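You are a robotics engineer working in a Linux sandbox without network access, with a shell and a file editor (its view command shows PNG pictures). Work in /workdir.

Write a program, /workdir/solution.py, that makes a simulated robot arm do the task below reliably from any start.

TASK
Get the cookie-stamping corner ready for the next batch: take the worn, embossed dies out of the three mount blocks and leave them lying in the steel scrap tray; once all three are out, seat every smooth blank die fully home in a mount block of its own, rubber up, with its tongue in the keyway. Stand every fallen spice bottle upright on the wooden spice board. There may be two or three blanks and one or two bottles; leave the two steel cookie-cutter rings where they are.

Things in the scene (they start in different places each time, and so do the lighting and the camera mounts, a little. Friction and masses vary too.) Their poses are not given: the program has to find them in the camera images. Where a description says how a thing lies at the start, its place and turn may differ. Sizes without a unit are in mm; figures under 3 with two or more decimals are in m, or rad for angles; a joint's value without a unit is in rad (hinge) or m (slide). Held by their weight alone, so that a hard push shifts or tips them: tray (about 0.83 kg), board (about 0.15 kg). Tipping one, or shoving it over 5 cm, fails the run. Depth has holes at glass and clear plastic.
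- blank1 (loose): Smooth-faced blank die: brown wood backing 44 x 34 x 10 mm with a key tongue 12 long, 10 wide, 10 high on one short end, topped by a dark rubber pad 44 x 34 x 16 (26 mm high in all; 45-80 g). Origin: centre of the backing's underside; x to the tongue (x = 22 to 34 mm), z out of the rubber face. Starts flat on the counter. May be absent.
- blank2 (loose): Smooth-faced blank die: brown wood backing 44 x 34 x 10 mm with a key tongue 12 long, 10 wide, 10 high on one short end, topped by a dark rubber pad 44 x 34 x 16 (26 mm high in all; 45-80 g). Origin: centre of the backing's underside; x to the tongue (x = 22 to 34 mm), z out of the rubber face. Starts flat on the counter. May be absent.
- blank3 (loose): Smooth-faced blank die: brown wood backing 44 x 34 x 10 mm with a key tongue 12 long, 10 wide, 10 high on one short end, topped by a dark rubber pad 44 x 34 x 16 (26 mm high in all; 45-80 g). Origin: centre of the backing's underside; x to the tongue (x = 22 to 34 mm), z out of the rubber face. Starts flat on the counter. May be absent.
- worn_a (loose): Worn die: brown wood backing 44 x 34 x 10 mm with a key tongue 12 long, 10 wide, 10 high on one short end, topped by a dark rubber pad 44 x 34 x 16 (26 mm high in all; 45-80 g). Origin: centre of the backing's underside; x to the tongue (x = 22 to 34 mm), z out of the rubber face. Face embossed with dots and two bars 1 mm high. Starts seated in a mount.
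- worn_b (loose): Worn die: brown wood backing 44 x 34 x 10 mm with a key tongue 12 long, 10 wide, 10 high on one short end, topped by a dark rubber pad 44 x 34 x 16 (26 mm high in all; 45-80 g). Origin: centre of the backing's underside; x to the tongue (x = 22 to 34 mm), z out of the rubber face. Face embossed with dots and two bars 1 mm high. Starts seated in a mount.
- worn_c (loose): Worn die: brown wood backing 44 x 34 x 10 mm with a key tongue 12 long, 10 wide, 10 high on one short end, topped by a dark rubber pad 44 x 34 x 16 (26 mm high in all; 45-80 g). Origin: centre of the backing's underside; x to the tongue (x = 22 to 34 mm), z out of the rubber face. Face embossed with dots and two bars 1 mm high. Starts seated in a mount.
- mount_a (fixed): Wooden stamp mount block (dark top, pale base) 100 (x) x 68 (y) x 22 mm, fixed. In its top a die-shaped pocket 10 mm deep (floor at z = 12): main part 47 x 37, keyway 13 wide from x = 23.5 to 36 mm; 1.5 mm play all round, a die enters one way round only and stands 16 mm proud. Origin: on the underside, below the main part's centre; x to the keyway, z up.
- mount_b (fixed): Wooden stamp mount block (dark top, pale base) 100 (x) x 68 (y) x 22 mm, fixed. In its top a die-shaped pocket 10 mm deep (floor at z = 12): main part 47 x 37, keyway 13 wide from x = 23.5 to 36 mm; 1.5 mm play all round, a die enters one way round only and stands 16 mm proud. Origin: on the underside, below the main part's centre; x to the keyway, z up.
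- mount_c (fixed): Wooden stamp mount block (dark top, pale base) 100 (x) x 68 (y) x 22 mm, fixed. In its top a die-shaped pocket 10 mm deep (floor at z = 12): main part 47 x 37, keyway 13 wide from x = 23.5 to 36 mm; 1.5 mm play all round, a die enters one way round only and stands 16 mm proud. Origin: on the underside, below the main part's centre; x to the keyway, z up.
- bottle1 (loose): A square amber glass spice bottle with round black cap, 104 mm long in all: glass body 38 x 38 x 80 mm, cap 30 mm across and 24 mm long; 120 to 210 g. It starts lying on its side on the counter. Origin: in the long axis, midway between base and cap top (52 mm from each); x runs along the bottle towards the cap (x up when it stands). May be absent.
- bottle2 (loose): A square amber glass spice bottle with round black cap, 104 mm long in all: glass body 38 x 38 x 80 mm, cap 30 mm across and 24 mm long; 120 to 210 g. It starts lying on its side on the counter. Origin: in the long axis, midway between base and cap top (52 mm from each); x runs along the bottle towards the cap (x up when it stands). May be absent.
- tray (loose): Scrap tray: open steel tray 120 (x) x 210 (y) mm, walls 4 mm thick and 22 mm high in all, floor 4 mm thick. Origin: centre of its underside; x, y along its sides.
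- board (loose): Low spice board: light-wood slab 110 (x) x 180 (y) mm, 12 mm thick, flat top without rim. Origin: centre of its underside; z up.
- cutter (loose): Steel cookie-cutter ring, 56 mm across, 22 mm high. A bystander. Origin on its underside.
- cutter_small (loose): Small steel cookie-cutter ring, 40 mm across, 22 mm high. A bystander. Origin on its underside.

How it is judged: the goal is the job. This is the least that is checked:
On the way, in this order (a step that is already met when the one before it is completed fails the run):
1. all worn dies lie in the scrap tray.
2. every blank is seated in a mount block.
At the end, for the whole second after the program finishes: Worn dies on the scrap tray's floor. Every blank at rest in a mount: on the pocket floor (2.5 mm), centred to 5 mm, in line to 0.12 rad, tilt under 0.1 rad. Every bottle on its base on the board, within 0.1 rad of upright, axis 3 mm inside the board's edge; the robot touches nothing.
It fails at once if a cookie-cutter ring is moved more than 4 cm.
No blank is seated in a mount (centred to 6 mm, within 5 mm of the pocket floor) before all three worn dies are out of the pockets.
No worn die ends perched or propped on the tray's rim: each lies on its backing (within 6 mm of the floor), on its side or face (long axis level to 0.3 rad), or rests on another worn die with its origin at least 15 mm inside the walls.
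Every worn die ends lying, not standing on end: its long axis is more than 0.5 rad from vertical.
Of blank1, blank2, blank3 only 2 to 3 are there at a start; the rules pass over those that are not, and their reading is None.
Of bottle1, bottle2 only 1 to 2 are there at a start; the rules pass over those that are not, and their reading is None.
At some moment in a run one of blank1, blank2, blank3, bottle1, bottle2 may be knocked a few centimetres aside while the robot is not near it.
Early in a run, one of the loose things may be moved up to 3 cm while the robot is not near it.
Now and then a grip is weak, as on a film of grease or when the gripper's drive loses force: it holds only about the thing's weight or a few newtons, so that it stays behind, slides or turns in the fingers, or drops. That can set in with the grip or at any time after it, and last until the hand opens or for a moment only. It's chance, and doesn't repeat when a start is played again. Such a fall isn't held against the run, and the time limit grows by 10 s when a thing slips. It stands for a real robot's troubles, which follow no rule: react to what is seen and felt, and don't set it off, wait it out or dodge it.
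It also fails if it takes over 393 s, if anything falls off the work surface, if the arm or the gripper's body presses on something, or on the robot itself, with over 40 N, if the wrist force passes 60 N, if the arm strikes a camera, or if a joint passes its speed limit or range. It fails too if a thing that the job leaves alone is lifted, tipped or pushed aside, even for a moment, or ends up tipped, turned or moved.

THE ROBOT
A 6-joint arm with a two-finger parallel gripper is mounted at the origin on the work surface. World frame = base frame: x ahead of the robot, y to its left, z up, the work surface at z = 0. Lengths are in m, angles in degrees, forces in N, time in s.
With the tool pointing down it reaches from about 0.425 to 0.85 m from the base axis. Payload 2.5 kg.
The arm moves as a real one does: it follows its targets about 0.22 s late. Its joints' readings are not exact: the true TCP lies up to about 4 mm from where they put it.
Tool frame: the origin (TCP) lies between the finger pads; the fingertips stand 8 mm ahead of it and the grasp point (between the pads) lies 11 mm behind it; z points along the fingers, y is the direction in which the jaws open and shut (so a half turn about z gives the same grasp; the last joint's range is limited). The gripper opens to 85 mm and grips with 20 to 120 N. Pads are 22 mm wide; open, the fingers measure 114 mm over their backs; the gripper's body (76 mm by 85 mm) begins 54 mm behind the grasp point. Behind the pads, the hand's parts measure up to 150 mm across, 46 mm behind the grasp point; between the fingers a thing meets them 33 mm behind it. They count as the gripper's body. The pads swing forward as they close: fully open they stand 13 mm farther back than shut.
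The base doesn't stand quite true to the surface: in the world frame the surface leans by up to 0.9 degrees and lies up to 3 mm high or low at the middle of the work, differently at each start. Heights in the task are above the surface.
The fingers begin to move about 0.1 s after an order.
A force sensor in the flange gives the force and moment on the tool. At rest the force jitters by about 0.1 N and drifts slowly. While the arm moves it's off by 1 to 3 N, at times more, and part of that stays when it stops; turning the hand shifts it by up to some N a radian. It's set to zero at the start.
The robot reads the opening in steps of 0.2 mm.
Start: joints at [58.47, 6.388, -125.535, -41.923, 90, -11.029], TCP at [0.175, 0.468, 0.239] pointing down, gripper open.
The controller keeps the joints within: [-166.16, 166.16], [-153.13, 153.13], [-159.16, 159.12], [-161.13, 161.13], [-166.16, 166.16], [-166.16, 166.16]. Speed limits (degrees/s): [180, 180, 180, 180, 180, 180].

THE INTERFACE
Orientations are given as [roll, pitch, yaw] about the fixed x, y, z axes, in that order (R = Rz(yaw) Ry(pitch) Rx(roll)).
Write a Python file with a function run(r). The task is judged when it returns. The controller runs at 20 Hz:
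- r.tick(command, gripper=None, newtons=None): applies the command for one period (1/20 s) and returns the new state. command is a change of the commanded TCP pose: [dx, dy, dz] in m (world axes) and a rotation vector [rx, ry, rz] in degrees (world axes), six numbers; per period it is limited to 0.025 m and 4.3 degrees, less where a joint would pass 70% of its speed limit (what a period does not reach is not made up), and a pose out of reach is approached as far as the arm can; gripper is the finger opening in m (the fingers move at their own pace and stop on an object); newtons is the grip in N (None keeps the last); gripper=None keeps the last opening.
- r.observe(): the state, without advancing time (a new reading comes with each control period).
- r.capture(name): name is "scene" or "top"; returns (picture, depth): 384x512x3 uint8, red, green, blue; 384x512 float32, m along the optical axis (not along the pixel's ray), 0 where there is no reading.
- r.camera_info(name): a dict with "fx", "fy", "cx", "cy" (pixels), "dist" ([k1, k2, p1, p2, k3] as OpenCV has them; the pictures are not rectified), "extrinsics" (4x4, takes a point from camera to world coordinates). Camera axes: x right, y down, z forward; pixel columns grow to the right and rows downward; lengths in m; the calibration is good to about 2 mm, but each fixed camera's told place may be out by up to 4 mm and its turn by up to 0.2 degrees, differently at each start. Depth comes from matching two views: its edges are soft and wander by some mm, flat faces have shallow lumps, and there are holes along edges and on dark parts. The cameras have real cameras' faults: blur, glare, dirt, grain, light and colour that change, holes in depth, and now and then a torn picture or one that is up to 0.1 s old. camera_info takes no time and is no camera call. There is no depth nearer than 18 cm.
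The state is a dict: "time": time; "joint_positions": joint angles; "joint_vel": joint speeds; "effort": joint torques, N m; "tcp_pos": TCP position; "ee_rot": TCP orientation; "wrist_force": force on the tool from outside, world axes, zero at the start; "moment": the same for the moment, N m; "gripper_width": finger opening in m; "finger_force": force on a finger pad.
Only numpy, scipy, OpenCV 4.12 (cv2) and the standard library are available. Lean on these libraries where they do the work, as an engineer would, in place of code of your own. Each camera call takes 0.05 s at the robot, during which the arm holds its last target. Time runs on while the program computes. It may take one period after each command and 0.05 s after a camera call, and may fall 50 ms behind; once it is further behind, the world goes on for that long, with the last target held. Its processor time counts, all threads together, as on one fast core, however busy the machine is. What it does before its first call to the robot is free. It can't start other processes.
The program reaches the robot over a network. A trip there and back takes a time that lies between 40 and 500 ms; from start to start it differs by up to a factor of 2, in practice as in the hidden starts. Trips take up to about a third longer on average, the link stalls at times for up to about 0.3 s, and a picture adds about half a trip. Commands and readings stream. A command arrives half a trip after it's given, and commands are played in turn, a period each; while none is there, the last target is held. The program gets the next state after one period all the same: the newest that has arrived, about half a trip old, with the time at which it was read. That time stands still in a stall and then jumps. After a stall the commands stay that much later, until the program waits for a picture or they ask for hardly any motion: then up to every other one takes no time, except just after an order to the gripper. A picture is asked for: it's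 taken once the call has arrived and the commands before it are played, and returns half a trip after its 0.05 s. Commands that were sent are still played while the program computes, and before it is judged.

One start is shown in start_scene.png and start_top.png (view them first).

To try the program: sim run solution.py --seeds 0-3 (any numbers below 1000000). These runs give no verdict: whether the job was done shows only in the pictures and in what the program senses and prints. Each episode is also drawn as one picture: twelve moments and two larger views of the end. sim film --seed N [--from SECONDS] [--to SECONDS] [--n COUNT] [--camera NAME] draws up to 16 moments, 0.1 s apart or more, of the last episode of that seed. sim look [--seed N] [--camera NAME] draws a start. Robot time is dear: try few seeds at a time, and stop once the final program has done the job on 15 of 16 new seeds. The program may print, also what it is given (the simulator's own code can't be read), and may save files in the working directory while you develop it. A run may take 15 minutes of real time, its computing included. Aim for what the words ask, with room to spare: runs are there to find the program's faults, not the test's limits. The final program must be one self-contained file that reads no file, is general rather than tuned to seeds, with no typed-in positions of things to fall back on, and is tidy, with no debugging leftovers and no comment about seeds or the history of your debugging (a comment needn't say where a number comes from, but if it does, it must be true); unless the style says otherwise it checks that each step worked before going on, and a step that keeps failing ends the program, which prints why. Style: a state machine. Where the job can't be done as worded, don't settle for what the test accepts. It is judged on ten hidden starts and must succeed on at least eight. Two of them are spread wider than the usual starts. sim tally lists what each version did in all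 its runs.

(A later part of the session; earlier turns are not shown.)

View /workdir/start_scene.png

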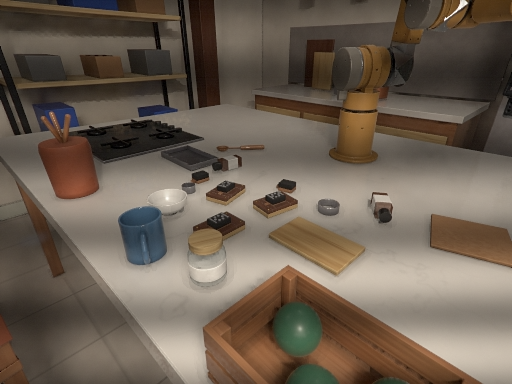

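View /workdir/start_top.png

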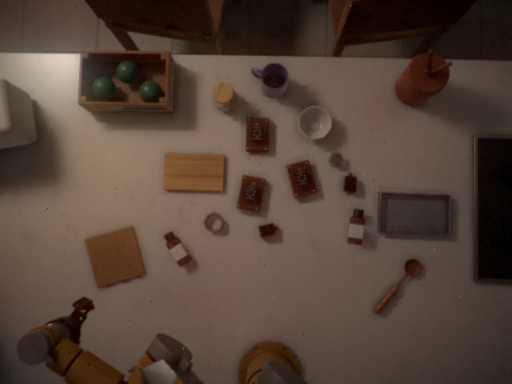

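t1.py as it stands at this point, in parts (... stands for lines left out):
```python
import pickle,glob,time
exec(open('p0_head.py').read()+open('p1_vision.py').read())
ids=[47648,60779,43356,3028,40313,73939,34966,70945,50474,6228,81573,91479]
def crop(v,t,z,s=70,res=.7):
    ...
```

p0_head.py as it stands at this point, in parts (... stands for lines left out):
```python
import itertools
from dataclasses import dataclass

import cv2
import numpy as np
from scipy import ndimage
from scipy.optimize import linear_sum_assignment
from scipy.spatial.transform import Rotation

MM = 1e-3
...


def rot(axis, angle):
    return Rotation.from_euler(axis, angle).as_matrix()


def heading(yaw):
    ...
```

```bash
cd /workdir; python3 - <<'E'
s=open('p1_vision.py').read()
s=s.replace('''        self.height = self.points[..., 2][tuple(nearest)].astype(np.float32)
''','''        counter = cv2.blur(cv2.dilate(cv2.blur(self.grey, (5, 5)), np.ones((21, 21))), (21, 21))
        self.shade = np.clip(1 - self.grey / counter, 0, 1)
        glare = (depth == 0) & (self.shade < 0.1)
        self.height = np.where(glare, 0, self.points[..., 2][tuple(nearest)]).astype(np.float32)
''')
a=s.index('    def shade(');b=s.index('    def find_bottles')
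s=s[:a]+s[b:]
s=s.replace("self.shade(20 * MM)","self.plan(self.shade, 20 * MM)").replace("self.shade(12 * MM)","self.plan(self.shade, 12 * MM)")
a=s.index('    def find_dies');b=s.index('    def find_rings')
s=s[:a]+'''    def find_dies(self, support, ignore, suspect):
        """Loose dies, roughly.  A poor fit, as a propped die gives, counts only in the `suspect` cells."""
        height = np.clip(self.plan(self.height, 28 * MM) - support, -0.01, 0.06)
        height[ignore] = 0
        low = ndimage.maximum_filter(height, 5) < 0.059
        dies = []
        for blob in blobs(WORK_AREA & (ndimage.uniform_filter(height, 3) > 0.016), 45):
            while 45 <= blob.sum() < 900 and ((blob & low).sum() > 0.7 * blob.sum() or (blob & suspect).sum() > 45):
                fits = {lie: match(height, block_template(*size), 0.075, blob, np.arange(0, 180, 10))
                        for lie, size in DIE_LIES.items()}
                lie = min(fits, key=lambda name: fits[name].misfit)
                die = fits[lie]
                inside = die.covers(GRID, 0.052, 0.042)
                if die.misfit > 7 and (inside & suspect).sum() < 60:
                    break
                die.lie, die.floor = lie, float(np.median(support[inside]))
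                die.top = self.level(die, (-12, 12), (-8, 8), die.floor / MM + DIE_LIES[lie][2])
                face = self.patch(self.grey, die, (-13, 13), (-8, 8), die.top / MM)
                die.embossed = lie == "flat" and face.std() > 0.06 * (np.percentile(self.grey, 80) - face.mean())
                die.dbg = face.std() / (np.percentile(self.grey, 80) - face.mean())
                dies.append(die)
                height[inside] = 0
                blob &= ~inside
        return dies

    def examine_die(self, die):
        """Refine a die's pose and, if it has been disturbed, tell how it lies.
        On its backing or face, x points to the tongue; on its side or end, y points to the rubber."""
        length, width, height = DIE_LIES[die.lie]
        z = die.floor / MM + height
        if die.floor < MOUNT_TOP:
            self.fit_outline(self.grey, die, length * MM, width * MM, die.floor, z * MM)
        if die.lie == "flat":
            backwards = self.end_contrast(self.picture[..., 2], die, z - 16) > 0
        else:
            warmth = self.picture[..., 0] - self.picture[..., 2]
            left, right = (self.patch(warmth, die, (-13, 13), y, z).mean() for y in ((5, 10), (-10, -5)))
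            backwards = left > right
        if die.disturbed:
            slope = np.hypot(self.level(die, (8, 16), (-9, 9), z) - self.level(die, (-16, -8), (-9, 9), z),
                             self.level(die, (-14, 14), (4, 10), z) - self.level(die, (-14, 14), (-10, -4), z))
            tongue = self.end_contrast(self.height, die, z)
            die.dbg2 = (slope, tongue)
            if die.lie != "end" and (slope > 7 * MM or abs(die.top - z * MM) > 6 * MM):
                die.lie = "propped"
            elif die.lie == "flat" and abs(tongue) > 13 * MM:
                die.lie, backwards = "face", tongue < 0
        if die.lie != "propped":
            die.top = z * MM
        die.yaw = wrap(die.yaw + np.pi * backwards)

'''+s[b:]
a=s.index('@dataclass');b=s.index('    def at(')
s=s[:a]+'''@dataclass(eq=False)
class Thing:
    """A thing on the counter: the place under its middle, its turn, and how it lies."""
    pos: np.ndarray
    yaw: float
    top: float = 0.0
    lie: str = "flat"
    misfit: float = 0.0         # of its template, mm
    floor: float = 0.0          # height of what it rests on
    embossed: bool = False      # a die whose face shows a pattern
    worn: bool = False
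    disturbed: bool = False     # it has moved in a way the robot did not control
    mount: "Mount" = None       # the mount in whose pocket a die sits

'''+s[b:]
s=s.replace('''class Camera:''','''@dataclass(eq=False)
class Mount(Thing):
    votes: float = 0.0          # evidence that the keyway lies along x rather than against it
    offset: np.ndarray = None   # the pocket's place by touch less its place by sight
    empty: bool = False
    home: bool = False          # the blank in it has been felt to sit on the pocket's floor

    @property
    def key_yaw(self):
        return wrap(self.yaw + np.pi * (self.votes < 0))


class Camera:''')
s=s.replace('''            mounts.append(self.fit_outline(self.grey, mount, 100 * MM, 68 * MM, 12 * MM, MOUNT_TOP))
''','''            self.fit_outline(self.grey, mount, 100 * MM, 68 * MM, POCKET_FLOOR, MOUNT_TOP)
            mounts.append(Mount(mount.pos, wrap(mount.yaw + np.pi * (heading(mount.yaw) @ mount.pos < 0))))
''').replace("wrap(thing.yaw + dyaw)\n        return thing\n","wrap(thing.yaw + dyaw)\n")
s=s.replace('''    def find_mounts(self):
''','''    def find_mounts(self):
        """The three mounts, each with its x pointing away from the robot."""
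''')
open('p1_vision.py','w').write(s)
E
cat > p2_arm.py <<'E'
# --------------------------------------------------------------------------
# The arm: kinematics, smooth moves, moves by feel, and the gripper.
# --------------------------------------------------------------------------

PERIOD = 0.05
START_JOINTS = np.radians([58.47, 6.388, -125.535, -41.923, 90, -11.029])
# Link lengths, fitted to the robot's own joint and TCP readings.
SHOULDER, UPPER_ARM, FOREARM, SIDE_STEP, WRIST, TOOL = 0.3138, 0.35404, 0.30158, 0.09566, 0.22698, 0.22484
JOINT_LOW = np.radians([-120, -60, -149, -140, 20, -162])
JOINT_HIGH = np.radians([120, 110, -20, 100, 160, 162])
TOP_SPEED, TOP_TURN, TOP_JOINT_SPEED = 0.45, np.radians(78), np.radians(95)
TOP_ACCELERATION, TOP_TURN_ACCELERATION = 0.9, np.radians(220)
PAD_WIDTH, FINGER_THICKNESS = 22 * MM, 14.5 * MM


def tool_turn(yaw, tilt=0.0, flip=0):
    """The tool pointing down with its x along `yaw`, then leant over to the side of `yaw`; flip is a half turn."""
    return rot("z", yaw) @ rot("y", tilt) @ rot("x", np.pi) @ rot("z", np.pi * flip)


def tip_ahead(opening):
    """How far the fingertips stand ahead of the TCP; they swing back as the fingers open."""
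    return 8 * MM - 13 * MM * (opening / (85 * MM)) ** 2.5


def forward(q):
    """TCP position and orientation for the joint angles."""
    lower = q[1] - q[2]
    pitch = lower + q[3]
    base = rot("z", q[0])
    turn = base @ rot("y", pitch) @ rot("z", q[4] - np.pi / 2) @ rot("y", np.pi / 2) @ rot("z", q[5] + np.pi)
    links = np.array([UPPER_ARM, FOREARM, WRIST])
    angles = np.array([q[1], lower, pitch])
    return base @ [links @ np.sin(angles), SIDE_STEP, SHOULDER + links @ np.cos(angles)] + TOOL * turn[:, 2], turn


def inverse(pos, turn):
    """The joint angles for a TCP pose, elbow up, or None if the pose is out of the arm's safe range."""
    centre = pos - TOOL * turn[:, 2]
    reach = np.hypot(centre[0], centre[1])
    if reach < 0.2:
        return None
    q1 = np.arctan2(centre[1], centre[0]) - np.arcsin(SIDE_STEP / reach)
    m = rot("z", -q1) @ turn
    swing = np.arcsin(np.clip(m[1, 2], -1, 1))
    pitch = np.arctan2(-m[2, 2], m[0, 2])
    rest = (rot("y", pitch) @ rot("z", swing) @ rot("y", np.pi / 2)).T @ m
    out = np.sqrt(reach ** 2 - SIDE_STEP ** 2) - WRIST * np.sin(pitch)
    up = centre[2] - WRIST * np.cos(pitch) - SHOULDER
    cosine = (out ** 2 + up ** 2 - UPPER_ARM ** 2 - FOREARM ** 2) / (2 * UPPER_ARM * FOREARM)
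    if abs(cosine) > 1 or up + SHOULDER < 0.12:
        return None
    bend = np.arccos(cosine)
    q2 = np.arctan2(out, up) - np.arctan2(FOREARM * np.sin(bend), UPPER_ARM + FOREARM * np.cos(bend))
    q = np.array([q1, q2, -bend, pitch - q2 - bend, swing + np.pi / 2, np.arctan2(-rest[1, 0], -rest[0, 0])])
    return q if (q > JOINT_LOW).all() and (q < JOINT_HIGH).all() else None


def turn_between(a, b):
    return Rotation.from_matrix(b @ a.T).as_rotvec()


class Arm:
    """Drives the robot.  Poses are the robot's own, leant like the counter so that z is the counter's normal."""

    def __init__(self, robot, lean):
        self.robot, self.lean = robot, lean
        pos, turn = forward(START_JOINTS)
        self.pos, self.turn = self._from_world(pos), lean.T @ turn
        self.history = deque([robot.observe()], maxlen=12)
        self.stalled = False
        self.held_width = None      # the opening on the thing in the hand
        self.lost_at = None         # where the hand was when that thing left it

    def _from_world(self, pos):
        return self.lean.T @ (pos - WORK_MIDDLE) + WORK_MIDDLE

    def joints(self, pos, turn):
        return inverse(self.lean @ (pos - WORK_MIDDLE) + WORK_MIDDLE, self.lean @ turn)

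    def reaches(self, pos, turn, above=0.07):
        """Whether the arm can take a pose and rise from it."""
        return all(self.joints(pos + z * UP, turn) is not None for z in (-5 * MM, above))

    @property
    def state(self):
        return self.history[-1]

    @property
    def time(self):
        return self.state["time"]

    @property
    def read_pos(self):
        return self._from_world(np.asarray(self.state["tcp_pos"]))

    @property
    def read_turn(self):
        return self.lean.T @ Rotation.from_euler("xyz", self.state["ee_rot"], degrees=True).as_matrix()

    @property
    def width(self):
        return self.state["gripper_width"]

    def _recent(self, key, count):
        return np.array([state[key] for state in list(self.history)[-count:]])

    def tick(self, pos=None, turn=None, **gripper):
        """One control period towards a pose close to the commanded one; without a pose the arm holds still."""
        command = np.zeros(6)
        if pos is not None:
            command[:3], self.pos = self.lean @ (pos - self.pos), pos
        if turn is not None:
            command[3:], self.turn = np.degrees(self.lean @ turn_between(self.turn, turn)), turn
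        state = self.robot.tick(command.tolist(), **gripper)
        self.stalled = state["time"] <= self.time
        if not self.stalled:
            self.history.append(state)
        if self.held_width and self.lost_at is None and self.width < self.held_width - 12 * MM:
            self.lost_at = self.read_pos

    def wait(self, done, seconds):
        """Hold still until `done()`; False if the time runs out first."""
        for _ in range(round(seconds / PERIOD)):
            if done():
                return True
            self.tick()
        return done()

    def _still(self):
        return np.ptp(self._recent("joint_positions", 3), axis=0).max() < 0.04

    def settle(self):
        """Wait until the arm has caught up with its commands."""
        self.wait(lambda: np.linalg.norm(self.read_pos - self.pos) < 1.0 * MM and self._still()
                  and np.linalg.norm(turn_between(self.read_turn, self.turn)) < 0.01, 1.8)

    def resync(self):
        """In free air, adopt the measured pose if the controller has not carried out every command."""
        self.settle()
        if np.linalg.norm(self.read_pos - self.pos) > 1.0 * MM and self._still():
            print('DBG resync', (self.read_pos - self.pos) / MM)
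            self.pos, self.turn = self.read_pos, self.read_turn

    def move(self, pos, turn=None, speed=TOP_SPEED):
        """Go smoothly to a pose: round the base rather than across it, with the wrist joints turning evenly."""
        turn = self.turn if turn is None else turn
        ends = [self.joints(self.pos, self.turn), self.joints(pos, turn)]
        if ends[0] is None or ends[1] is None:
            raise Failure("a pose is out of the arm's reach")
        polar = [np.array([np.hypot(p[0], p[1]), np.arctan2(p[1], p[0]), p[2]]) for p in (self.pos, pos)]

        def pose(share):
            radius, bearing, z = polar[0] + share * (polar[1] - polar[0])
            return radius * heading(bearing) + z * UP, self.lean.T @ forward(ends[0] + share * (ends[1] - ends[0]))[1]

        pieces = 10
        path = [pose(share) for share in np.linspace(0, 1, pieces + 1)]
        angles = [self.joints(*p) for p in path]
        if any(q is None for q in angles):
            raise Failure("a path leaves the arm's reach")
        length = pieces * max(np.linalg.norm(b[0] - a[0]) for a, b in zip(path, path[1:]))
        spin = pieces * max(np.linalg.norm(turn_between(a[1], b[1])) for a, b in zip(path, path[1:]))
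        sweep = pieces * np.abs(np.diff(angles, axis=0)).max()
        cruise = max(length / speed, spin / TOP_TURN, sweep / TOP_JOINT_SPEED)
        brisk = np.sqrt(np.pi / 2 * max(length / TOP_ACCELERATION, max(spin, sweep) / TOP_TURN_ACCELERATION))
        cruise = max(cruise, brisk, PERIOD)
        ramp = max(brisk ** 2 / cruise, PERIOD)
        count = int(np.ceil((cruise + ramp) / PERIOD))
        t = (np.arange(count) + 0.5) * (cruise + ramp) / count
        pace = 1 - np.cos(np.pi * np.minimum(np.minimum(t, cruise + ramp - t) / ramp, 1))
        for share in np.cumsum(pace) / pace.sum():
            self.tick(*pose(share))
            if self.lost_at is not None and share > 0.99:
                break
        self.check_hold()

    def shift(self, step, speed=TOP_SPEED):
        self.move(self.pos + step, speed=speed)

    def feel(self, direction, reach, speed, force=4.0):
        """Creep until something pushes back, then ease off.  Returns the TCP at the touch, or None if there is none.
        Sideways touches are felt through the moment, which is far less noisy than the force."""
        sideways = abs(direction[2]) < 0.5
        key = "moment" if sideways else "wrist_force"
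        self.settle()
        goal = self.pos + reach * direction

        def push():
            change = np.median(self._recent(key, 2), axis=0) - zero
            return np.linalg.norm(change) / TOOL if sideways else -change @ direction

        zero = self._recent(key, 4).mean(0)
        waited = 0.0
        while True:
            left = (goal - self.pos) @ direction
            if push() > force:
                if self.wait(lambda: push() > 1.4 * force, 0.5):
                    touch = self.read_pos
                    self.tick(self.pos + direction * ((touch - self.pos) @ direction - 0.3 * MM))
                    return touch
                if left < 1e-6:
                    return self.read_pos
                force *= 1.3
            elif left > 1e-6:
                self.tick(self.pos + direction * min(left, speed * PERIOD) * (not self.stalled))
            elif (goal - self.read_pos) @ direction < 0.6 * MM or waited > 1.5:
                self.check_hold()
                return None
            else:
                self.tick()
                waited += PERIOD

    def spread(self, opening, wait=True):
        """Set the fingers to an opening, letting go of what they hold."""
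        self.held_width = self.lost_at = None
        self.tick(gripper=opening, newtons=20 if opening == 0 else None)
        if wait and not self.wait(lambda: abs(self.width - opening) < 1.5 * MM, 3.0):
            raise Failure("the fingers did not reach their opening")

    def grip(self, widths, newtons):
        """Close on a thing whose width lies in a range."""
        before = self.width
        self.tick(gripper=0.0, newtons=newtons)
        self.wait(lambda: self.width < before - 1 * MM and np.ptp(self._recent("gripper_width", 4)) < 0.35 * MM, 2.5)
        if not widths[0] - 4.5 * MM < self.width < widths[1] + 2.5 * MM:
            raise Failure(f"the fingers closed to {self.width / MM:.0f} mm, not on the thing's {widths[0] / MM:.0f} mm")
        self.held_width, self.lost_at = self.width, None

    def check_hold(self):
        if self.lost_at is not None:
            raise Failure("the thing slipped out of the fingers")


def clearance(points, pos, turn, opening):
    """The least gap between the hand or wrist and the obstacle points; negative if they overlap."""
    points = points[np.abs(points - pos).max(1) < 0.4]
    if not len(points):
        return 1.0
    p = (points - pos) @ turn
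    p = np.c_[np.abs(p[:, :2]), tip_ahead(opening) - p[:, 2]]
    half = opening / 2
    gap = 1.0
    for x, y, near_end, far_end in ((PAD_WIDTH / 2, half + FINGER_THICKNESS, 0.0, 0.045),
                                    (0.020, half + 0.028, 0.036, 0.07),
                                    (0.038, 0.075, 0.062, 0.15),
                                    (0.055, 0.055, 0.15, 0.29)):
        out = np.c_[p[:, 0] - x, p[:, 1] - y, np.maximum(near_end - p[:, 2], p[:, 2] - far_end)]
        gap = min(gap, (np.linalg.norm(np.maximum(out, 0), axis=1) + np.minimum(out.max(1), 0)).min())
    return gap


E
sed -i 's/            if self.lost_at is not None and share > 0.99:\n//' p2_arm.py
python3 - <<'E'
s=open('/workdir/p2_arm.py').read()
s=s.replace('''            if self.lost_at is not None and share > 0.99:
                break
''','')
open('/workdir/p2_arm.py','w').write(s)
s=open('/workdir/p0_head.py').read()
s=s.replace("import itertools\n",'''"""Ready the cookie-stamping corner: worn dies into the tray, blanks into the mounts, bottles onto the board.

The program is a state machine (class Job).  Before every pick it parks the arm and looks from above, and it chooses
the next step from what it sees, so a thing that has slipped or been knocked is simply found again.  The camera and the
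joint readings are too coarse for the pockets' play, so each pocket is located by touch, through the worn die in it,
and each blank is squared up between the fingers before it is carried there.
"""
import itertools
from collections import Counter, deque
''')
s=s.replace('''    return Rotation.from_euler(axis, angle).as_matrix()
''','''    return cv2.Rodrigues(np.eye(3)["xyz".index(axis)] * angle)[0]
''')
open('/workdir/p0_head.py','w').write(s)
E
cat > p3_job.py <<'E'
# --------------------------------------------------------------------------
# The job.
# --------------------------------------------------------------------------

TIME_LIMIT = 390
TRIES = 4                       # failures of one step before the program gives up
GRIP_DEPTH = 11.5 * MM          # fingertips below a die's top; this keeps them clear of the mount
EMBOSSING = 1 * MM
DIE_GRIP, BOTTLE_GRIP, LIGHT_GRIP = 60, 70, 20
CREEP, SLOW = 5 * MM, 8 * MM    # per second: towards a sure touch, and where none is expected
CARRY_SPEED = 0.35
ROOM = 4 * MM                   # the gap the hand should keep from other things
PARK_BEARING, PARK_REACH, PARK_HEIGHT = np.radians(68), 0.5, 0.2


@dataclass
class Grasp:
    """A way to take a thing: the hand's pose as the camera would see it, and what the hand then holds."""
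    pos: np.ndarray
    turn: np.ndarray
    width: float                # of the thing, between the pads
    opening: float
    foot: np.ndarray            # from the TCP to the middle of the face the thing will be set on, tool axes
    gap: float = 0.0

    def over(self, spot, turn):
        """The TCP position that sets the thing on a spot."""
        return spot - turn @ self.foot


def grasp_from_above(thing, yaw, flip, width, opening, depth=GRIP_DEPTH, height=DIE_HEIGHT):
    ahead = tip_ahead(width) - depth
    return Grasp(thing.at(z=thing.top + ahead), tool_turn(yaw, 0, flip), width, opening, (height + ahead) * UP)


def lean_grasp(tips, yaw, tilt, flip, width, opening, base):
    """A grasp leant over to the side of `yaw`, the side that a quarter roll turns upwards; `base` goes down."""
    turn = tool_turn(yaw, tilt, flip)
    pos = tips - tip_ahead(width) * turn[:, 2]
    return Grasp(pos, turn, width, opening, (base - pos) @ turn)


def block_points(thing, length, width, z, rim_only=False):
    x, y = np.meshgrid(np.linspace(-1, 1, int(length / 0.004)), np.linspace(-1, 1, int(width / 0.004)))
    keep = np.maximum(np.abs(x), np.abs(y)) >= (1 if rim_only else 0)
    return thing.at(x[keep] * length / 2, y[keep] * width / 2, z)


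class Job:
    """The state machine.  Each state is a method that does one step, checks it, and returns the next state."""

    def __init__(self, robot):
        self.robot = robot
        self.arm = self.camera = self.first_height = None
        self.mounts, self.dies, self.bottles = [], [], []
        self.tray = self.board = self.obstacles = None
        self.bottle_count = 0
        self.parked = True
        self.target = self.mount = self.grasp = self.destination = None
        self.failures = Counter()

    def run(self):
        state = self.survey
        while state is not None:
            try:
                if self.arm: print(f"DBG {self.arm.time:.1f} {state.__name__}")
                state = state()
            except Failure as why:
                step = state.__name__
                self.failures[step] += 1
                print(f"{step}: {why}")
                if self.failures[step] >= TRIES + (step == "choose"):
                    print(f"Giving up: the step '{step}' keeps failing ({why}).")
                    return
                state = self.recover if self.mounts else self.survey
            if state is not None and self.arm and self.arm.time > TIME_LIMIT + 10 * self.failures["slips"]:
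                print("Giving up: out of time.")
                return
        print(f"Job done after {self.arm.time:.0f} s.")

    # ---- looking -----------------------------------------------------------

    def survey(self):
        """The first look: place the camera and find the mounts."""
        frames = [self.robot.capture("top") for _ in range(4)]
        self.camera = Camera(self.robot.camera_info("top"), merge_frames(frames)[1])
        self.arm = Arm(self.robot, self.camera.lean)
        view = View(self.camera, frames)
        self.first_height = view.plan(view.height, 28 * MM)
        self.mounts = view.find_mounts()
        self.dies = [self.seated_die(mount, worn=True) for mount in self.mounts]
        self.understand(view)
        return self.choose

    def look(self):
        self.park_and_look()
        return self.choose

    def park_and_look(self):
        if not self.parked:
            bearing = np.copysign(PARK_BEARING, self.arm.pos[1])
            self.travel(PARK_REACH * heading(bearing) + PARK_HEIGHT * UP, tool_turn(bearing))
            self.parked = True
        self.understand(View(self.camera, [self.robot.capture("top") for _ in range(3)]))

    @staticmethod
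    def seated_die(mount, worn=False):
        return Thing(mount.pos, mount.key_yaw, POCKET_FLOOR + DIE_HEIGHT, floor=POCKET_FLOOR, worn=worn, mount=mount)

    def understand(self, view):
        """Bring the picture of the counter up to date."""
        self.tray = view.find_flat(tray_template, 20 * MM, self.tray)
        self.board = view.find_flat(board_template, BOARD_TOP, self.board)
        support = TRAY_FLOOR * self.tray.covers(GRID, 0.12, 0.21) + BOARD_TOP * self.board.covers(GRID, 0.11, 0.18)
        known = np.zeros_like(WORK_AREA)
        suspect = view.plan(view.height, 28 * MM) - self.first_height > 12 * MM
        found = []
        for mount in self.mounts:
            support[mount.covers(GRID, 0.1, 0.068)] = MOUNT_TOP
            suspect |= mount.covers(GRID, 0.09, 0.06)
            proud = view.die_in_pocket(mount) / MM
            mount.empty = proud.max() < 3
            seated = proud.min() > 9 and proud.max() < 24 and proud.mean() < 21
            mount.home &= seated
            if seated:
                found.append(self.seated_die(mount))
                known |= mount.covers(GRID, 0.064, 0.054)
            if mount.empty or not self.dies_moved():
                mount.votes += view.keyway_votes(mount, mount.empty)
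            print('DBG   mount', mount.pos.round(3), proud.round(), round(mount.votes, 1))
        self.bottles = view.find_bottles(support)
        self.bottle_count = max(self.bottle_count, len(self.bottles))
        for bottle in self.bottles:
            known |= near(bottle.pos, 0.055) if bottle.lie == "standing" else bottle.covers(GRID, 0.118, 0.052)
        self.follow_dies(found + view.find_dies(support, known, suspect), view)
        self.obstacles = np.vstack(
            [view.obstacles(), view.find_rings(known | self.tray.covers(GRID, 0.135, 0.225)),
             block_points(self.tray, 0.118, 0.208, TRAY_RIM, rim_only=True)]
            + [block_points(b, BOTTLE_LENGTH, BOTTLE_WIDTH, b.top) for b in self.bottles if b.lie != "standing"]
            + [block_points(b, 0.046, 0.046, b.top - drop) for b in self.bottles if b.lie == "standing"
               for drop in (0.02, 0.05)])
        for d in self.dies:
            if not d.mount: print('DBG   die', 'W' if d.worn else 'b', d.pos.round(3), round(np.degrees(d.yaw)), d.lie, 'top %.0f fit %.1f emb %.3f' % (d.top / MM, d.misfit, getattr(d, 'dbg', 0)), d.disturbed, np.round(getattr(d, 'dbg2', 0), 4))
        for d in self.bottles: print('DBG   bottle', d.pos.round(3), round(np.degrees(d.yaw)), d.lie, 'top %.0f fit %.1f' % (d.top / MM, d.misfit))
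        print('DBG   tray', self.tray.pos.round(3), round(self.tray.misfit, 1), 'board', self.board.pos.round(3), round(self.board.misfit, 1))

    def dies_moved(self):
        return self.target is not None

    def follow_dies(self, found, view):
        """Tell worn dies from blanks by matching what is seen now with where each die was last."""
        held = self.target if self.arm.held_width else None
        tracks = [die for die in self.dies if die is not held]
        cost = np.array([[old.distance(new) + 0.3 * (new.embossed and not old.worn) + 0.01 * max(new.misfit - 6, 0)
                          for new in found] for old in tracks]).reshape(len(tracks), len(found))
        pairs = {found[j]: tracks[i] for i, j in zip(*linear_sum_assignment(cost))}
        dies = [die for die in self.dies if die not in pairs.values()]
        for old in dies:
            if old is not held:
                old.lie, old.mount = "unseen", None
        for new in found:
            old = pairs.get(new)
            if old is None and (new.misfit > 7 or new.lie != "flat" or len(self.dies) >= 6):
                continue
            if old is not None:
                new.worn = old.worn
                new.disturbed = old.disturbed or old.lie != "flat" or old.distance(new) > 12 * MM
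            if new.mount is None:
                view.examine_die(new)
            dies.append(new)
        self.dies = dies

    # ---- choosing ----------------------------------------------------------

    def scrapped(self, die):
        return die.lie in ("flat", "side", "face", "unseen") and self.tray.covers(die.pos, 0.092, 0.182)

    def stood(self, bottle):
        return bottle.lie == "standing" and self.board.covers(bottle.pos, 0.09, 0.16) and bottle.top > 0.105

    def choose(self):
        """Pick the next piece of work: worn dies first, then blanks, then bottles."""
        worn = [die for die in self.dies if die.worn and not self.scrapped(die)]
        blanks = [die for die in self.dies if not die.worn and not (die.mount and die.mount.home)]
        bottles = [bottle for bottle in self.bottles if not self.stood(bottle)]
        todo = [die for die in worn or blanks if die.lie != "unseen"]
        if todo:
            self.target = die = min(todo, key=lambda d: (not d.disturbed, np.linalg.norm(d.pos)))
            self.mount = die.mount
            if die.mount and not die.worn:
                return self.press_blank
            if die.mount and die.mount.offset is None:
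                return self.locate_pocket
            if die.lie == "end" or (die.lie in ("side", "face") and not die.worn):
                return self.pick_to_roll
            return self.pick_worn if die.worn else self.pick_blank
        if bottles:
            self.target = max(bottles, key=lambda b: self.board.covers(b.pos, 0.16, 0.23))
            return self.pick_bottle
        if worn or blanks:
            raise Failure("a die is not in view")
        if len(self.bottles) < max(self.bottle_count, 1):
            raise Failure("a bottle is not in view")
        return None

    # ---- planning helpers --------------------------------------------------

    def to_robot(self, point):
        """Where the robot's readings put a point seen by the camera, going by the pockets located so far."""
        known = [mount for mount in self.mounts if mount.offset is not None]
        if not known:
            return point
        weights = [1 / (np.linalg.norm((point - mount.pos)[:2]) + 1 * MM) ** 2 for mount in known]
        return point + np.average([mount.offset for mount in known], axis=0, weights=weights)

    def others(self):
        """The obstacle points without those on the thing being worked on."""
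        thing, points = self.target, self.obstacles
        if thing in self.bottles:
            size = (0.07, 0.07) if thing.lie == "standing" else (0.118, 0.054)
            return points[~thing.covers(points, *size)]
        return points[~(thing.covers(points, 0.056, 0.046) | (thing.covers(points, 0.076, 0.02) & (points[:, 2] < 0.016)))]

    def best_grasp(self, grasps):
        """The first reachable grasp with room around it, or else the roomiest; None if none is in reach."""
        points = self.others()
        points = points[np.linalg.norm(points - self.target.pos, axis=1) < 0.3]
        best = None
        for grasp in grasps:
            if self.arm.reaches(grasp.pos, grasp.turn):
                grasp.gap = min(clearance(points, grasp.pos, grasp.turn, w) for w in (grasp.opening, grasp.width))
                if grasp.gap >= ROOM:
                    return grasp
                if best is None or grasp.gap > best.gap + 0.5 * MM:
                    best = grasp
        return best

    def die_grasps(self, die, across, flips=(0, 1)):
        """Grasps from above across a die's "width" or "length", widest opening and least turn of the wrist first."""
        length, width, height = np.array(DIE_LIES.get(die.lie, DIE_LIES["flat"])) * MM
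        yaw, size = (die.yaw, width) if across == "width" else (die.yaw + np.pi / 2, length)
        flips = sorted(flips, key=lambda flip: -heading(yaw + np.pi * flip) @ die.pos)
        return [grasp_from_above(die, yaw, flip, size, size + play * MM, height=height)
                for play in (16, 12, 9) for flip in flips]

    def free_spots(self, count):
        """Places on the bare counter with room for the hand, nearest to it first."""
        taken = np.zeros(GRID_X.shape, np.uint8)
        cells = np.round((self.others()[:, :2] - GRID[0, 0, :2]) / CELL).astype(int)
        cells = cells[((cells >= 0) & (cells < taken.shape)).all(1)]
        taken[tuple(cells.T)] = 1
        taken = (cv2.boxFilter(taken, -1, (3, 3), normalize=False) >= 3) | self.tray.covers(GRID, 0.12, 0.21)
        room = ndimage.distance_transform_edt(~taken) * CELL
        cost = np.linalg.norm(GRID - self.target.pos, axis=2) + 20 * np.maximum(0.07 - room, 0)
        cost[(GRID_RANGE < 0.46) | (GRID_RANGE > 0.72) | (np.abs(GRID_Y) > GRID_X)] = np.inf
        spots = []
        for _ in range(count):
            spots.append(GRID[np.unravel_index(np.argmin(cost), cost.shape)].copy())
            cost[near(spots[-1], 0.06)] = np.inf
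        return spots

    def plan_roll(self, make_grasps, tilts, spots):
        """Choose a leant grasp, and a pose over one of the spots that has the thing rolled by a quarter turn."""
        points = self.others()
        points = points[(points[:, 2] > 0.016) & (np.linalg.norm(points - spots[0], axis=1) < 0.45)][::2]
        best = None
        for tilt, flip in itertools.product(np.radians(tilts), (0, 1)):
            grasp = self.best_grasp(make_grasps(tilt, flip))
            if grasp is None:
                continue
            start = self.arm.joints(grasp.pos, grasp.turn)
            poses = []
            for (rank, spot), yaw in itertools.product(enumerate(spots), np.radians(range(0, 360, 15))):
                turn = tool_turn(yaw, tilt - np.pi / 2, flip)
                pos = grasp.over(spot, turn)
                q = self.arm.joints(pos - 5 * MM * UP, turn)
                if q is not None and self.arm.reaches(pos - 0.03 * turn[:, 2], turn, 0.14):
                    strain = np.maximum(0.35 - np.minimum(q - JOINT_LOW, JOINT_HIGH - q), 0).sum()
                    poses.append((10 * rank + 5 * strain + np.abs(q - start)[3:].max(), spot, turn))
            for _, spot, turn in sorted(poses, key=lambda pose: pose[0]):
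                gap = min(grasp.gap, clearance(points, grasp.over(spot, turn), turn, grasp.opening) - 2 * ROOM)
                if best is None or gap > best[0] + 1 * MM or gap >= ROOM:
                    best = gap, grasp, (spot, turn)
                if gap >= min(ROOM, grasp.gap):
                    break
            if best and best[0] >= ROOM:
                break
        if best is None:
            raise Failure("the arm cannot reach a way to roll the thing upright")
        print('DBG   roll gap %.0f' % (best[0] / MM), np.degrees(self.arm.joints(best[1].pos, best[1].turn)).round(), np.degrees(self.arm.joints(best[1].over(*best[2]), best[2][1])).round())
        return best[1:]

    # ---- moving helpers ----------------------------------------------------

    def travel(self, pos, turn):
        """Rise, cross over whatever lies on the way, and come down to a pose."""
        arm = self.arm
        leant = max(arm.turn[2, 2], turn[2, 2]) > -0.95
        hang = 0.07 if leant else self.grasp.foot[2] if arm.held_width else 8 * MM
        radii, bearings = np.linspace(*[[np.hypot(*p[:2]), np.arctan2(p[1], p[0])] for p in (arm.pos, pos)], 40).T
        way = cKDTree(np.c_[radii * np.cos(bearings), radii * np.sin(bearings)])
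        points = self.obstacles[self.obstacles[:, 2] > 0.015]
        off = way.query(points[:, :2], distance_upper_bound=0.2)[0]
        under = points[off < (0.12 if leant else 0.06), 2].max(initial=0.025) + hang
        beside = points[off < (0.2 if leant else 0.1), 2].max(initial=0.0) - (0.0 if leant else 0.04)
        height = max(under, beside) + 0.015
        speed = CARRY_SPEED if arm.held_width else TOP_SPEED
        if arm.pos[2] < height:
            arm.shift((height - arm.pos[2]) * UP, speed)
        self.parked = False
        arm.move(np.r_[pos[:2], max(height, pos[2])], turn, speed)
        if pos[2] < height:
            arm.move(pos, turn, speed)

    def lower_around(self, grasp, pos):
        """Bring the open fingers down around a thing, feeling for anything in their way."""
        tips = grasp.pos + tip_ahead(grasp.opening) * grasp.turn[:, 2]
        drop = self.target.top + 4 * MM - tips[2] + PAD_WIDTH / 2 * abs(grasp.turn[2, 0])
        self.arm.spread(grasp.opening, wait=False)
        if np.linalg.norm(self.arm.pos - pos) > 0.025:
            self.travel(pos + drop * UP, grasp.turn)
        else:
            self.arm.spread(grasp.opening)
            self.arm.shift((drop + 3 * MM) * UP)
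            self.arm.move(pos + (drop + 3 * MM) * UP, grasp.turn)
            self.arm.move(pos + drop * UP)
        touch = self.arm.feel(-UP, drop, SLOW, force=5.0)
        if touch is not None and touch[2] > pos[2] + 3 * MM:
            raise Failure("the fingers came down on something")

    def take(self, grasp, newtons, pos=None):
        """Grip a thing and lift it clear of what it lay on."""
        self.grasp = grasp
        self.lower_around(grasp, self.to_robot(grasp.pos) if pos is None else pos)
        self.grip_and_lift(newtons)

    def grip_and_lift(self, newtons):
        unsure = self.target.lie not in ("flat", "standing")
        self.arm.grip((self.grasp.width - 6 * MM * unsure, self.grasp.width + 14 * MM * unsure), newtons)
        print('DBG   width %.1f force %.0f' % (self.arm.width / MM, self.arm.state['finger_force']))
        self.arm.shift(15 * MM * UP, speed=0.04)

    def set_down(self, spot, turn, above):
        """Lower what is held onto a spot until it touches.  Returns how much too high that was."""
        pos = self.to_robot(self.grasp.over(spot, turn))
        self.travel(pos + above * UP, turn)
        touch = self.arm.feel(-UP, above + 14 * MM, 6 * MM)
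        self.arm.check_hold()
        early = (self.arm.pos if touch is None else touch)[2] - pos[2]
        print('DBG   early %.1f' % (early / MM), touch is None)
        return early

    def let_go(self, spot, play, disturbed):
        """Open the fingers, note where the thing now is, and draw the hand back."""
        arm = self.arm
        width = arm.width
        arm.wait(lambda: False, 0.15)
        self.target.pos, self.target.disturbed = spot * [1, 1, 0], disturbed
        arm.spread(min(width + play, 0.085))
        arm.shift(-(0.03 if arm.turn[2, 2] > -0.95 else 0.018) * arm.turn[:, 2], speed=0.08)
        if self.target in self.bottles:
            self.obstacles = np.vstack([self.obstacles, spot + BOTTLE_LENGTH * UP])
        else:
            self.obstacles = np.vstack([self.obstacles, spot + 0.04 * UP])

    def touch_top(self, top, turn, doubt):
        """Press the shut fingers on a die's top; returns how much higher it is than expected."""
        pos = self.to_robot(top) + tip_ahead(0) * UP
        self.arm.spread(0.0, wait=False)
        self.travel(pos + doubt * UP, turn)
        self.arm.spread(0.0)
        touch = self.arm.feel(-UP, 2 * doubt, CREEP)
        if touch is None:
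            raise Failure("the die's top is not where it was seen")
        return touch[2] - pos[2]

    # ---- worn dies ---------------------------------------------------------

    def locate_pocket(self):
        """Find a pocket by touch: feel its worn die's top, then push the die against the far wall and a side wall."""
        arm, mount = self.arm, self.mount
        first = all(other.offset is None for other in self.mounts) or self.failures["locate_pocket"]
        doubt, gap = (11 * MM, 11 * MM) if first else (5 * MM, 5 * MM)
        turn, along, across = tool_turn(mount.yaw), heading(mount.yaw), heading(mount.yaw + np.pi / 2)
        seen = mount.at(z=POCKET_FLOOR + DIE_HEIGHT)
        top = self.to_robot(seen) + self.touch_top(seen + EMBOSSING * UP, turn, doubt) * UP

        behind = (DIE_LENGTH + PAD_WIDTH) / 2
        arm.shift(4 * MM * UP)
        arm.shift(-(behind + gap) * along)
        arm.move(top - (behind + gap) * along + (tip_ahead(0) - GRIP_DEPTH) * UP, speed=0.04)
        touch = arm.feel(along, 2 * gap + 2 * POCKET_PLAY, CREEP, force=2.2)
        if touch is None:
            raise Failure("the die's end was not felt")
        top += along * ((touch - top) @ along + behind - POCKET_PLAY)

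        opening = DIE_WIDTH + 2 * gap + 4 * MM
        arm.shift(-2 * MM * along)
        arm.spread(opening)
        hold = top + (tip_ahead(DIE_WIDTH) - GRIP_DEPTH) * UP
        arm.move(hold, speed=0.06)
        touch = arm.feel(across, 2 * gap + 2 * POCKET_PLAY + 2 * MM, CREEP, force=2.2)
        if touch is None:
            raise Failure("the die's side was not felt")
        top += across * ((touch - top) @ across - (opening - DIE_WIDTH) / 2 - POCKET_PLAY)
        print('DBG   offset', ((top - seen) / MM).round(1))
        if np.abs(top - self.to_robot(seen)).max() > doubt + 1 * MM:
            raise Failure("touch and sight disagree about the pocket")
        mount.offset = top - seen

        self.grasp = grasp_from_above(self.target, mount.yaw, 0, DIE_WIDTH, opening)
        arm.move(self.to_robot(self.grasp.pos))
        return self.pull_worn

    def pull_worn(self):
        self.arm.settle()
        m0 = self.arm._recent("moment", 4).mean(0)
        self.arm.grip((DIE_WIDTH, DIE_WIDTH), DIE_GRIP)
        print('DBG   dm', (self.arm._recent("moment", 2).mean(0) - m0).round(2))
        self.grip_and_lift(DIE_GRIP) if False else self.arm.shift(15 * MM * UP, speed=0.04)
        return self.scrap_worn

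    def pick_worn(self):
        """Take a worn die that has stayed in its pocket or has fallen somewhere."""
        die = self.target
        grasp = self.best_grasp(self.die_grasps(die, "width") + self.die_grasps(die, "length") * (die.lie == "flat"))
        if grasp is None:
            raise Failure("the worn die is out of reach")
        self.take(grasp, DIE_GRIP)
        return self.scrap_worn

    def tray_place(self):
        """The spot and hand turn in the tray that leave most room to the dies in it; the middle comes first."""
        others = [die for die in self.dies if die is not self.target and self.tray.covers(die.pos, 0.16, 0.25)]
        points = np.vstack([block_points(die, 0.06, DIE_WIDTH, 0.04) for die in others] + [UP])
        best = None
        for y, x in itertools.product((0, -58, 58, -30, 30, -45, 45, -15, 15), (0, -14, 14)):
            spot = self.tray.at(x * MM, y * MM, TRAY_FLOOR)
            yaw = self.tray.yaw + np.pi * (heading(self.tray.yaw) @ spot < 0)
            turn = tool_turn(yaw)
            if not self.arm.reaches(self.grasp.over(spot, turn), turn):
                continue
            outside = np.abs(Thing(spot, yaw).local(points))[:, :2] - [0.034, self.grasp.width / 2 + 0.018]
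            gap = min(outside.max(1).min(), 0.0)
            if best is None or gap > best[0] + 1 * MM:
                best = gap, spot, turn
        if best is None:
            raise Failure("the tray is out of reach")
        return best[1:]

    def scrap_worn(self):
        """Lay the worn die on the tray's floor; if it meets something higher, look again once."""
        spot, turn = self.tray_place()
        early = self.set_down(spot, turn, above=24 * MM)
        if early > 9 * MM:
            self.arm.shift(20 * MM * UP)
            self.park_and_look()
            spot, turn = self.tray_place()
            early = self.set_down(spot, turn, above=28 * MM)
        self.let_go(spot, 9 * MM, disturbed=abs(early) > 4 * MM or self.target.lie != "flat")
        return self.look

    # ---- blanks ------------------------------------------------------------

    def pick_blank(self):
        """Centre a blank along its length, then take it across its width, the way round that suits a free mount."""
        die = self.target
        free = sorted((mount for mount in self.mounts if mount.empty and mount.offset is not None), key=die.distance)
        grasp = None
        for mount in free if die.lie == "flat" and die.floor < MOUNT_TOP else []:
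            flips = [flip for flip in (0, 1) if self.arm.reaches(mount.at(z=0.035), tool_turn(mount.key_yaw, 0, flip))]
            grasp = self.best_grasp(self.die_grasps(die, "width", flips))
            if grasp is not None:
                self.mount = mount
                break
        squeeze = self.best_grasp(self.die_grasps(die, "length"))
        print('DBG   gaps', [g and (round(g.gap / MM, 1), round(g.opening / MM)) for g in (grasp, squeeze)])
        if grasp is None or (grasp.gap < 0 and squeeze and squeeze.gap > grasp.gap + ROOM):
            return self.pick_to_move
        pos = self.to_robot(grasp.pos)
        if squeeze and squeeze.gap >= ROOM / 2:
            self.lower_around(squeeze, self.to_robot(squeeze.pos))
            self.arm.grip((DIE_LENGTH, DIE_LENGTH), LIGHT_GRIP)
            print('DBG   squeeze %.1f' % (self.arm.width / MM))
            self.arm.spread(DIE_LENGTH + 8 * MM)
        self.take(grasp, DIE_GRIP, pos)
        return self.seat_blank

    def seat_blank(self):
        """Lower the blank into its pocket; where it lands on the rim, try again a little to one side."""
        arm, mount = self.arm, self.mount
        flip = self.grasp.turn[:, 0] @ heading(self.target.yaw) < 0
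        turn = tool_turn(mount.key_yaw, 0, flip)
        spot = mount.at(z=POCKET_FLOOR)
        home = self.to_robot(self.grasp.over(spot, turn))
        self.travel(home + 16 * MM * UP, turn)
        for x, y in ((0, 0), (2.2, 0), (-2.2, 0), (0, 2), (0, -2), (4.4, 0), (-4.4, 0)):
            aim = home + mount.at(x * MM, y * MM) - mount.pos
            arm.move(np.r_[aim[:2], arm.pos[2]])
            touch = arm.feel(-UP, arm.pos[2] - home[2] + 8 * MM, CREEP, force=5.0)
            arm.check_hold()
            early = (arm.pos if touch is None else touch)[2] - home[2]
            print('DBG   seat', x, y, 'early %.1f' % (early / MM), touch is None)
            if early < 6 * MM:
                mount.home = abs(early) < 2.5 * MM
                self.let_go(spot, 12 * MM, disturbed=False)
                return self.look
            arm.shift(3 * MM * UP)
            if early > 14 * MM:
                break
        raise Failure("the blank would not enter the pocket")

    def press_blank(self):
        """Press on a blank that looks seated and feel whether it is fully home; if not, take it out again."""
        mount = self.mount
        proud = self.touch_top(mount.at(z=POCKET_FLOOR + DIE_HEIGHT), tool_turn(mount.yaw), 12 * MM)
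        self.arm.shift(20 * MM * UP)
        print('DBG   proud %.1f' % (proud / MM))
        mount.home = abs(proud) < 1.2 * MM
        if mount.home:
            return self.look
        self.target.top += proud
        self.target.lie = "propped"
        return self.pick_to_move

    def pick_to_move(self):
        """Take a blank that is propped, hemmed in or awkwardly turned, to lay it flat on the open counter."""
        die = self.target
        grasp = self.best_grasp(self.die_grasps(die, "width") + self.die_grasps(die, "length"))
        if grasp is None:
            raise Failure("the blank is out of reach")
        spot = self.free_spots(1)[0]
        bearing = np.arctan2(spot[1], spot[0])
        twist = np.arctan2(grasp.turn[1, 0], grasp.turn[0, 0]) - die.yaw
        yaws = [bearing + twist + change for change in np.radians((0, 45, -45, 80, -80))]
        self.destination = spot, next(t for t in map(tool_turn, yaws) if self.arm.reaches(spot + 0.02 * UP, t))
        self.take(grasp, DIE_GRIP)
        return self.put_down

    def pick_to_roll(self):
        """Take a die that lies the wrong way up.  A quarter roll brings it from its face onto its end,
        and from its end or side onto its backing."""
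        die = self.target
        if die.lie == "face":
            yaw, width, back, height = die.yaw, DIE_WIDTH, DIE_LENGTH / 2, DIE_HEIGHT
        else:
            length, _, height = np.array(DIE_LIES[die.lie]) * MM
            yaw, width, back = die.yaw + np.pi / 2, length, DIE_HEIGHT / 2
        middle = die.at(z=die.top - height / 2)

        def grasps(tilt, flip):
            tips = middle - 4 * MM * tool_turn(yaw, tilt)[:, 2]
            return [lean_grasp(tips, yaw, tilt, flip, width, width + play * MM, middle - back * heading(yaw))
                    for play in (20, 13)]

        grasp, self.destination = self.plan_roll(grasps, (45, 35, 55), self.free_spots(3))
        self.take(grasp, DIE_GRIP)
        return self.put_down

    def put_down(self):
        spot, turn = self.destination
        self.set_down(spot, turn, above=18 * MM)
        self.let_go(spot, 16 * MM, disturbed=True)
        return self.look

    # ---- bottles -----------------------------------------------------------

    def board_spots(self):
        """Places on the board, the farthest from the robot or from a bottle already there first."""
        standing = [bottle.pos for bottle in self.bottles if bottle is not self.target
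                    and self.board.covers(bottle.pos, 0.15, 0.22)]
        rows = (0, 25, -25) if self.bottle_count < 2 else (48, -48, 60, -60)
        spots = [self.board.at(0, y * MM, BOARD_TOP) for y in rows]
        if standing:
            spots = [spot for spot in spots if np.linalg.norm(spot - standing[0]) > 0.075] or spots
        elif self.bottle_count > 1:
            spots = sorted(spots[:2], key=lambda spot: -np.linalg.norm(spot))
        return spots

    def pick_bottle(self):
        """Take a lying bottle with the hand leant towards its cap, or a misplaced standing one by its cap."""
        bottle, spots = self.target, self.board_spots()
        if bottle.lie == "standing":
            yaws = np.arctan2(bottle.pos[1], bottle.pos[0]) + np.radians((0, 45, -45, 90))
            grasp = self.best_grasp(grasp_from_above(bottle, yaw, 0, CAP_WIDTH, 0.056, 17 * MM, BOTTLE_LENGTH)
                                    for yaw in yaws)
            if grasp is None:
                raise Failure("the bottle is out of reach")
            self.destination = spots[0], tool_turn(self.board.yaw + np.pi * (heading(self.board.yaw) @ spots[0] < 0))
        else:
            floor = bottle.top - BOTTLE_WIDTH
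            floor = floor if floor > 5 * MM else 0.0
            bottle.top = floor + BOTTLE_WIDTH
            base = bottle.at(-BOTTLE_LENGTH / 2, 0, floor + BOTTLE_WIDTH / 2)

            def grasps(tilt, flip):
                return [lean_grasp(bottle.at(x * MM, 0, floor + z * MM + PAD_WIDTH / 2 * np.sin(tilt)), bottle.yaw,
                                   tilt, flip, BOTTLE_WIDTH, BOTTLE_WIDTH + play * MM, base)
                        for z, play, x in itertools.product((9, 14), (22, 15), (-11, -2))]

            grasp, self.destination = self.plan_roll(grasps, (35, 42, 25, 15), spots)
        self.take(grasp, BOTTLE_GRIP)
        return self.stand_bottle

    def stand_bottle(self):
        spot, turn = self.destination
        self.set_down(spot, turn, above=25 * MM)
        self.let_go(spot, 24 * MM, disturbed=False)
        return self.look

    # ---- recovery ----------------------------------------------------------

    def recover(self):
        """After a failed step: lay down what is still held, or note where it fell, and free the hand."""
        arm = self.arm
        if arm.held_width and arm.lost_at is None:
            spot = self.free_spots(1)[0]
            pos = arm.pos * [1, 1, 0]
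            swing = np.arctan2(spot[1], spot[0]) - np.arctan2(pos[1], pos[0])
            arm.shift(15 * MM * UP)
            self.destination = spot, rot("z", swing) @ arm.turn
            return self.put_down
        if not self.parked:
            if arm.lost_at is not None:
                self.failures["slips"] += 1
                self.target.pos = arm.lost_at * [1, 1, 0]
                print('DBG   lost at', arm.lost_at.round(3))
            self.target.disturbed = True
            arm.spread(min(arm.width + 10 * MM, 0.085))
            arm.shift(30 * MM * UP, speed=0.1)
        return self.look


def run(r):
    Job(r).run()
E
sed -i 's/^from scipy.spatial.transform/from scipy.spatial import cKDTree\nfrom scipy.spatial.transform/' p0_head.py
cat > mk.sh <<'E'
cat p0_head.py p1_vision.py p2_arm.py p3_job.py > dev.py
E
sh mk.sh; cat > fake.py <<'E'
import pickle,sys,time
exec(open('dev.py').read())
class Fake:
    def __init__(s,f):
        s.d=pickle.load(open(f,'rb'));s.p,s.R=forward(START_JOINTS);s.t=0;s.w=.085;s.k=0;s.mx=np.zeros(2)
    def capture(s,n):s.k+=1;return s.d[n][s.k%4]
    def camera_info(s,n):return s.d['info'][n]
    def observe(s):
        return dict(time=s.t,joint_positions=np.degrees(inverse(s.p,s.R)),tcp_pos=s.p,ee_rot=Rotation.from_matrix(s.R).as_euler('xyz',degrees=True),wrist_force=np.zeros(3),moment=np.zeros(3),gripper_width=s.w,finger_force=0)
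    def tick(s,c,gripper=None,newtons=None):
        s.t+=.05;s.p=s.p+c[:3];s.R=Rotation.from_rotvec(c[3:],degrees=True).as_matrix()@s.R
        s.mx=np.maximum(s.mx,[np.linalg.norm(c[:3]),np.linalg.norm(c[3:])])
        if gripper is not None:s.w=gripper or s.obj
        return s.observe()
if __name__=='__main__':
  import glob
  q=np.radians([10,30,-100,-20,60,100]);print(np.degrees(inverse(*forward(q))))
  for f in sorted(glob.glob('data/[kg]*.pkl')):
    r=Fake(f);j=Job(r);P=print
    print=lambda *a:P(*a) if 'gap' in a[0] else None
    j.survey();P(f)
    for m in j.mounts:m.empty=True;m.offset=np.zeros(3)
    for d in j.dies:
        if not d.worn:
            j.target=d;j.take=j.lower_around=lambda *a:None;g=j.arm.grip;j.arm.grip=lambda *a:None
            n=j.pick_blank();j.arm.grip=g;del j.take,j.lower_around
            if n!=j.seat_blank:P('   MOVE')
    for b in list(j.bottles):
        j.target=b;r.obj=.038;t0=time.time();t=r.t
        j.pick_bottle();j.stand_bottle();s=j.destination[0];b.lie='standing';b.top=.116
        j.obstacles=np.vstack([j.obstacles]+[block_points(b,.046,.046,z) for z in(.116,.09,.06)])
        j.travel(PARK_REACH * heading(1.2*np.sign(s[1])) + PARK_HEIGHT * UP, tool_turn(1.2*np.sign(s[1])))
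        P('     t',round(r.t-t,1),round(time.time()-t0,1),r.mx)
    print=P
E
python3 fake.py
```

```text
[  10.   30. -100.  -20.   60.  100.]
data/g0.pkl
DBG   gaps [(np.float64(9.6), 50), (np.float64(14.8), 60)]
DBG   gaps [(np.float64(9.1), 50), (np.float64(15.3), 60)]
DBG   roll gap 6 [  25.   40. -109.  -26.  105.   21.] [ 45.  63. -95. -69.  35.  90.]
     t 21.0 0.1 [0.01313867 3.87145618]
data/g1.pkl
DBG   gaps [(np.float64(7.9), 50), (np.float64(14.8), 60)]
DBG   gaps [(np.float64(13.1), 50), (np.float64(18.7), 60)]
DBG   roll gap 7 [  29.   39. -107.  -20.   91.    0.] [ 36.  70. -91. -84.  37.  74.]
     t 20.9 0.1 [0.01860096 3.82512814]
DBG   roll gap 5 [-53.  45. -93. -12.  87.  -4.] [  -5.   68. -110. -101.  144.  -73.]
     t 22.9 0.1 [0.02219737 3.82512814]
data/k3028.pkl
DBG   gaps [(np.float64(48.2), 50), (np.float64(29.7), 60)]
DBG   gaps [(np.float64(28.9), 50), (np.float64(38.6), 60)]
DBG   roll gap 8 [  18.   37. -119.  -36.  110.   29.] [ 43.  62. -72. -28.  38. 111.]
     t 21.4 0.1 [0.01313867 3.87480162]
data/k34966.pkl
DBG   gaps [(np.float64(8.3), 50), (np.float64(36.4), 60)]
DBG   gaps [(np.float64(8.7), 50), (np.float64(15.2), 60)]
DBG   roll gap 7 [ -30.   39. -107.  -23.   79.  -15.] [ -60.   61. -104.  -75.  145.  -90.]
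     t 21.1 0.1 [0.02221387 3.82815462]
data/k40313.pkl
DBG   gaps [(np.float64(51.1), 50), (np.float64(31.1), 60)]
DBG   gaps [(np.float64(30.5), 50), (np.float64(24.3), 60)]
DBG   roll gap 14 [  13.   44. -102.  -24.  108.   28.] [ -33.   64. -105.  -83.   35.   85.]
     t 21.7 0.1 [0.01712196 3.87823543]
data/k43356.pkl
DBG   gaps [(np.float64(3.7), 50), (np.float64(4.7), 60)]
DBG   gaps [None, (np.float64(9.5), 60)]
   MOVE
DBG   roll gap 5 [ -40.   50. -118.  -70.   55.  -76.] [ -47.   56.  -73.   -1.  133. -137.]
     t 22.4 0.1 [0.02218645 3.78836768]
DBG   roll gap 6 [ 29.  48. -87. -10.  96.   9.] [  -8.   69. -103.  -92.   36.   77.]
     t 23.2 0.2 [0.02218645 3.81192356]
data/k47648.pkl
DBG   gaps [(np.float64(13.6), 50), (np.float64(37.1), 60)]
DBG   gaps [(np.float64(6.1), 50), (np.float64(34.6), 60)]
DBG   roll gap 1 [  23.   37. -111.  -25.   98.   11.] [  43.   64. -103.  -81.   35.   86.]
     t 20.2 0.3 [0.01599984 3.89024523]
DBG   roll gap 6 [-32.  49. -87. -11.  87.  -6.] [  -3.   56. -124.  -86.  146.  -95.]
     t 23.0 0.2 [0.02189617 3.89024523]
data/k50474.pkl
DBG   gaps [(np.float64(5.1), 50), (np.float64(13.7), 60)]
DBG   gaps [(np.float64(0.2), 50), (np.float64(12.1), 60)]
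DBG   gaps [(np.float64(34.3), 50), (np.float64(17.5), 60)]
DBG   roll gap 22 [   9.   37. -112.  -24.   95.    6.] [ 40.  70. -82. -69.  36.  82.]
     t 21.2 0.1 [0.01983113 3.8288737 ]
data/k60779.pkl
DBG   gaps [(np.float64(16.4), 50), (np.float64(42.0), 60)]
DBG   gaps [(np.float64(46.1), 50), (np.float64(18.8), 60)]
DBG   roll gap 21 [   0.   39. -130.  -56.  116.   45.] [-18.  67. -66. -28.  37. 110.]
     t 23.5 0.1 [0.02068483 3.88939638]
DBG   roll gap 2 [-33.  53. -96. -45.  59. -63.] [-10.  74. -86. -85.  37.  73.]
AttributeError: 'NoneType' object has no attribute 'degrees'

The above exception was the direct cause of the following exception:

Traceback (most recent call last):
  File "/workdir/fake.py", line 30, in <module>
    j.pick_bottle();j.stand_bottle();s=j.destination[0];b.lie='standing';b.top=.116
                    ~~~~~~~~~~~~~~^^
  File "<string>", line 1278, in stand_bottle
  File "<string>", line 1018, in set_down
  File "<string>", line 625, in feel
  File "<string>", line 536, in tick
  File "/workdir/fake.py", line 14, in tick
    return s.observe()
           ~~~~~~~~~^^
  File "/workdir/fake.py", line 9, in observe
    return dict(time=s.t,joint_positions=np.degrees(inverse(s.p,s.R)),tcp_pos=s.p,ee_rot=Rotation.from_matrix(s.R).as_euler('xyz',degrees=True),wrist_force=np.zeros(3),moment=np.zeros(3),gripper_width=s.w,finger_force=0)
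                                         ~~~~~~~~~~^^^^^^^^^^^^^^^^^^
TypeError: loop of ufunc does not support argument 0 of type NoneType which has no callable degrees method
```

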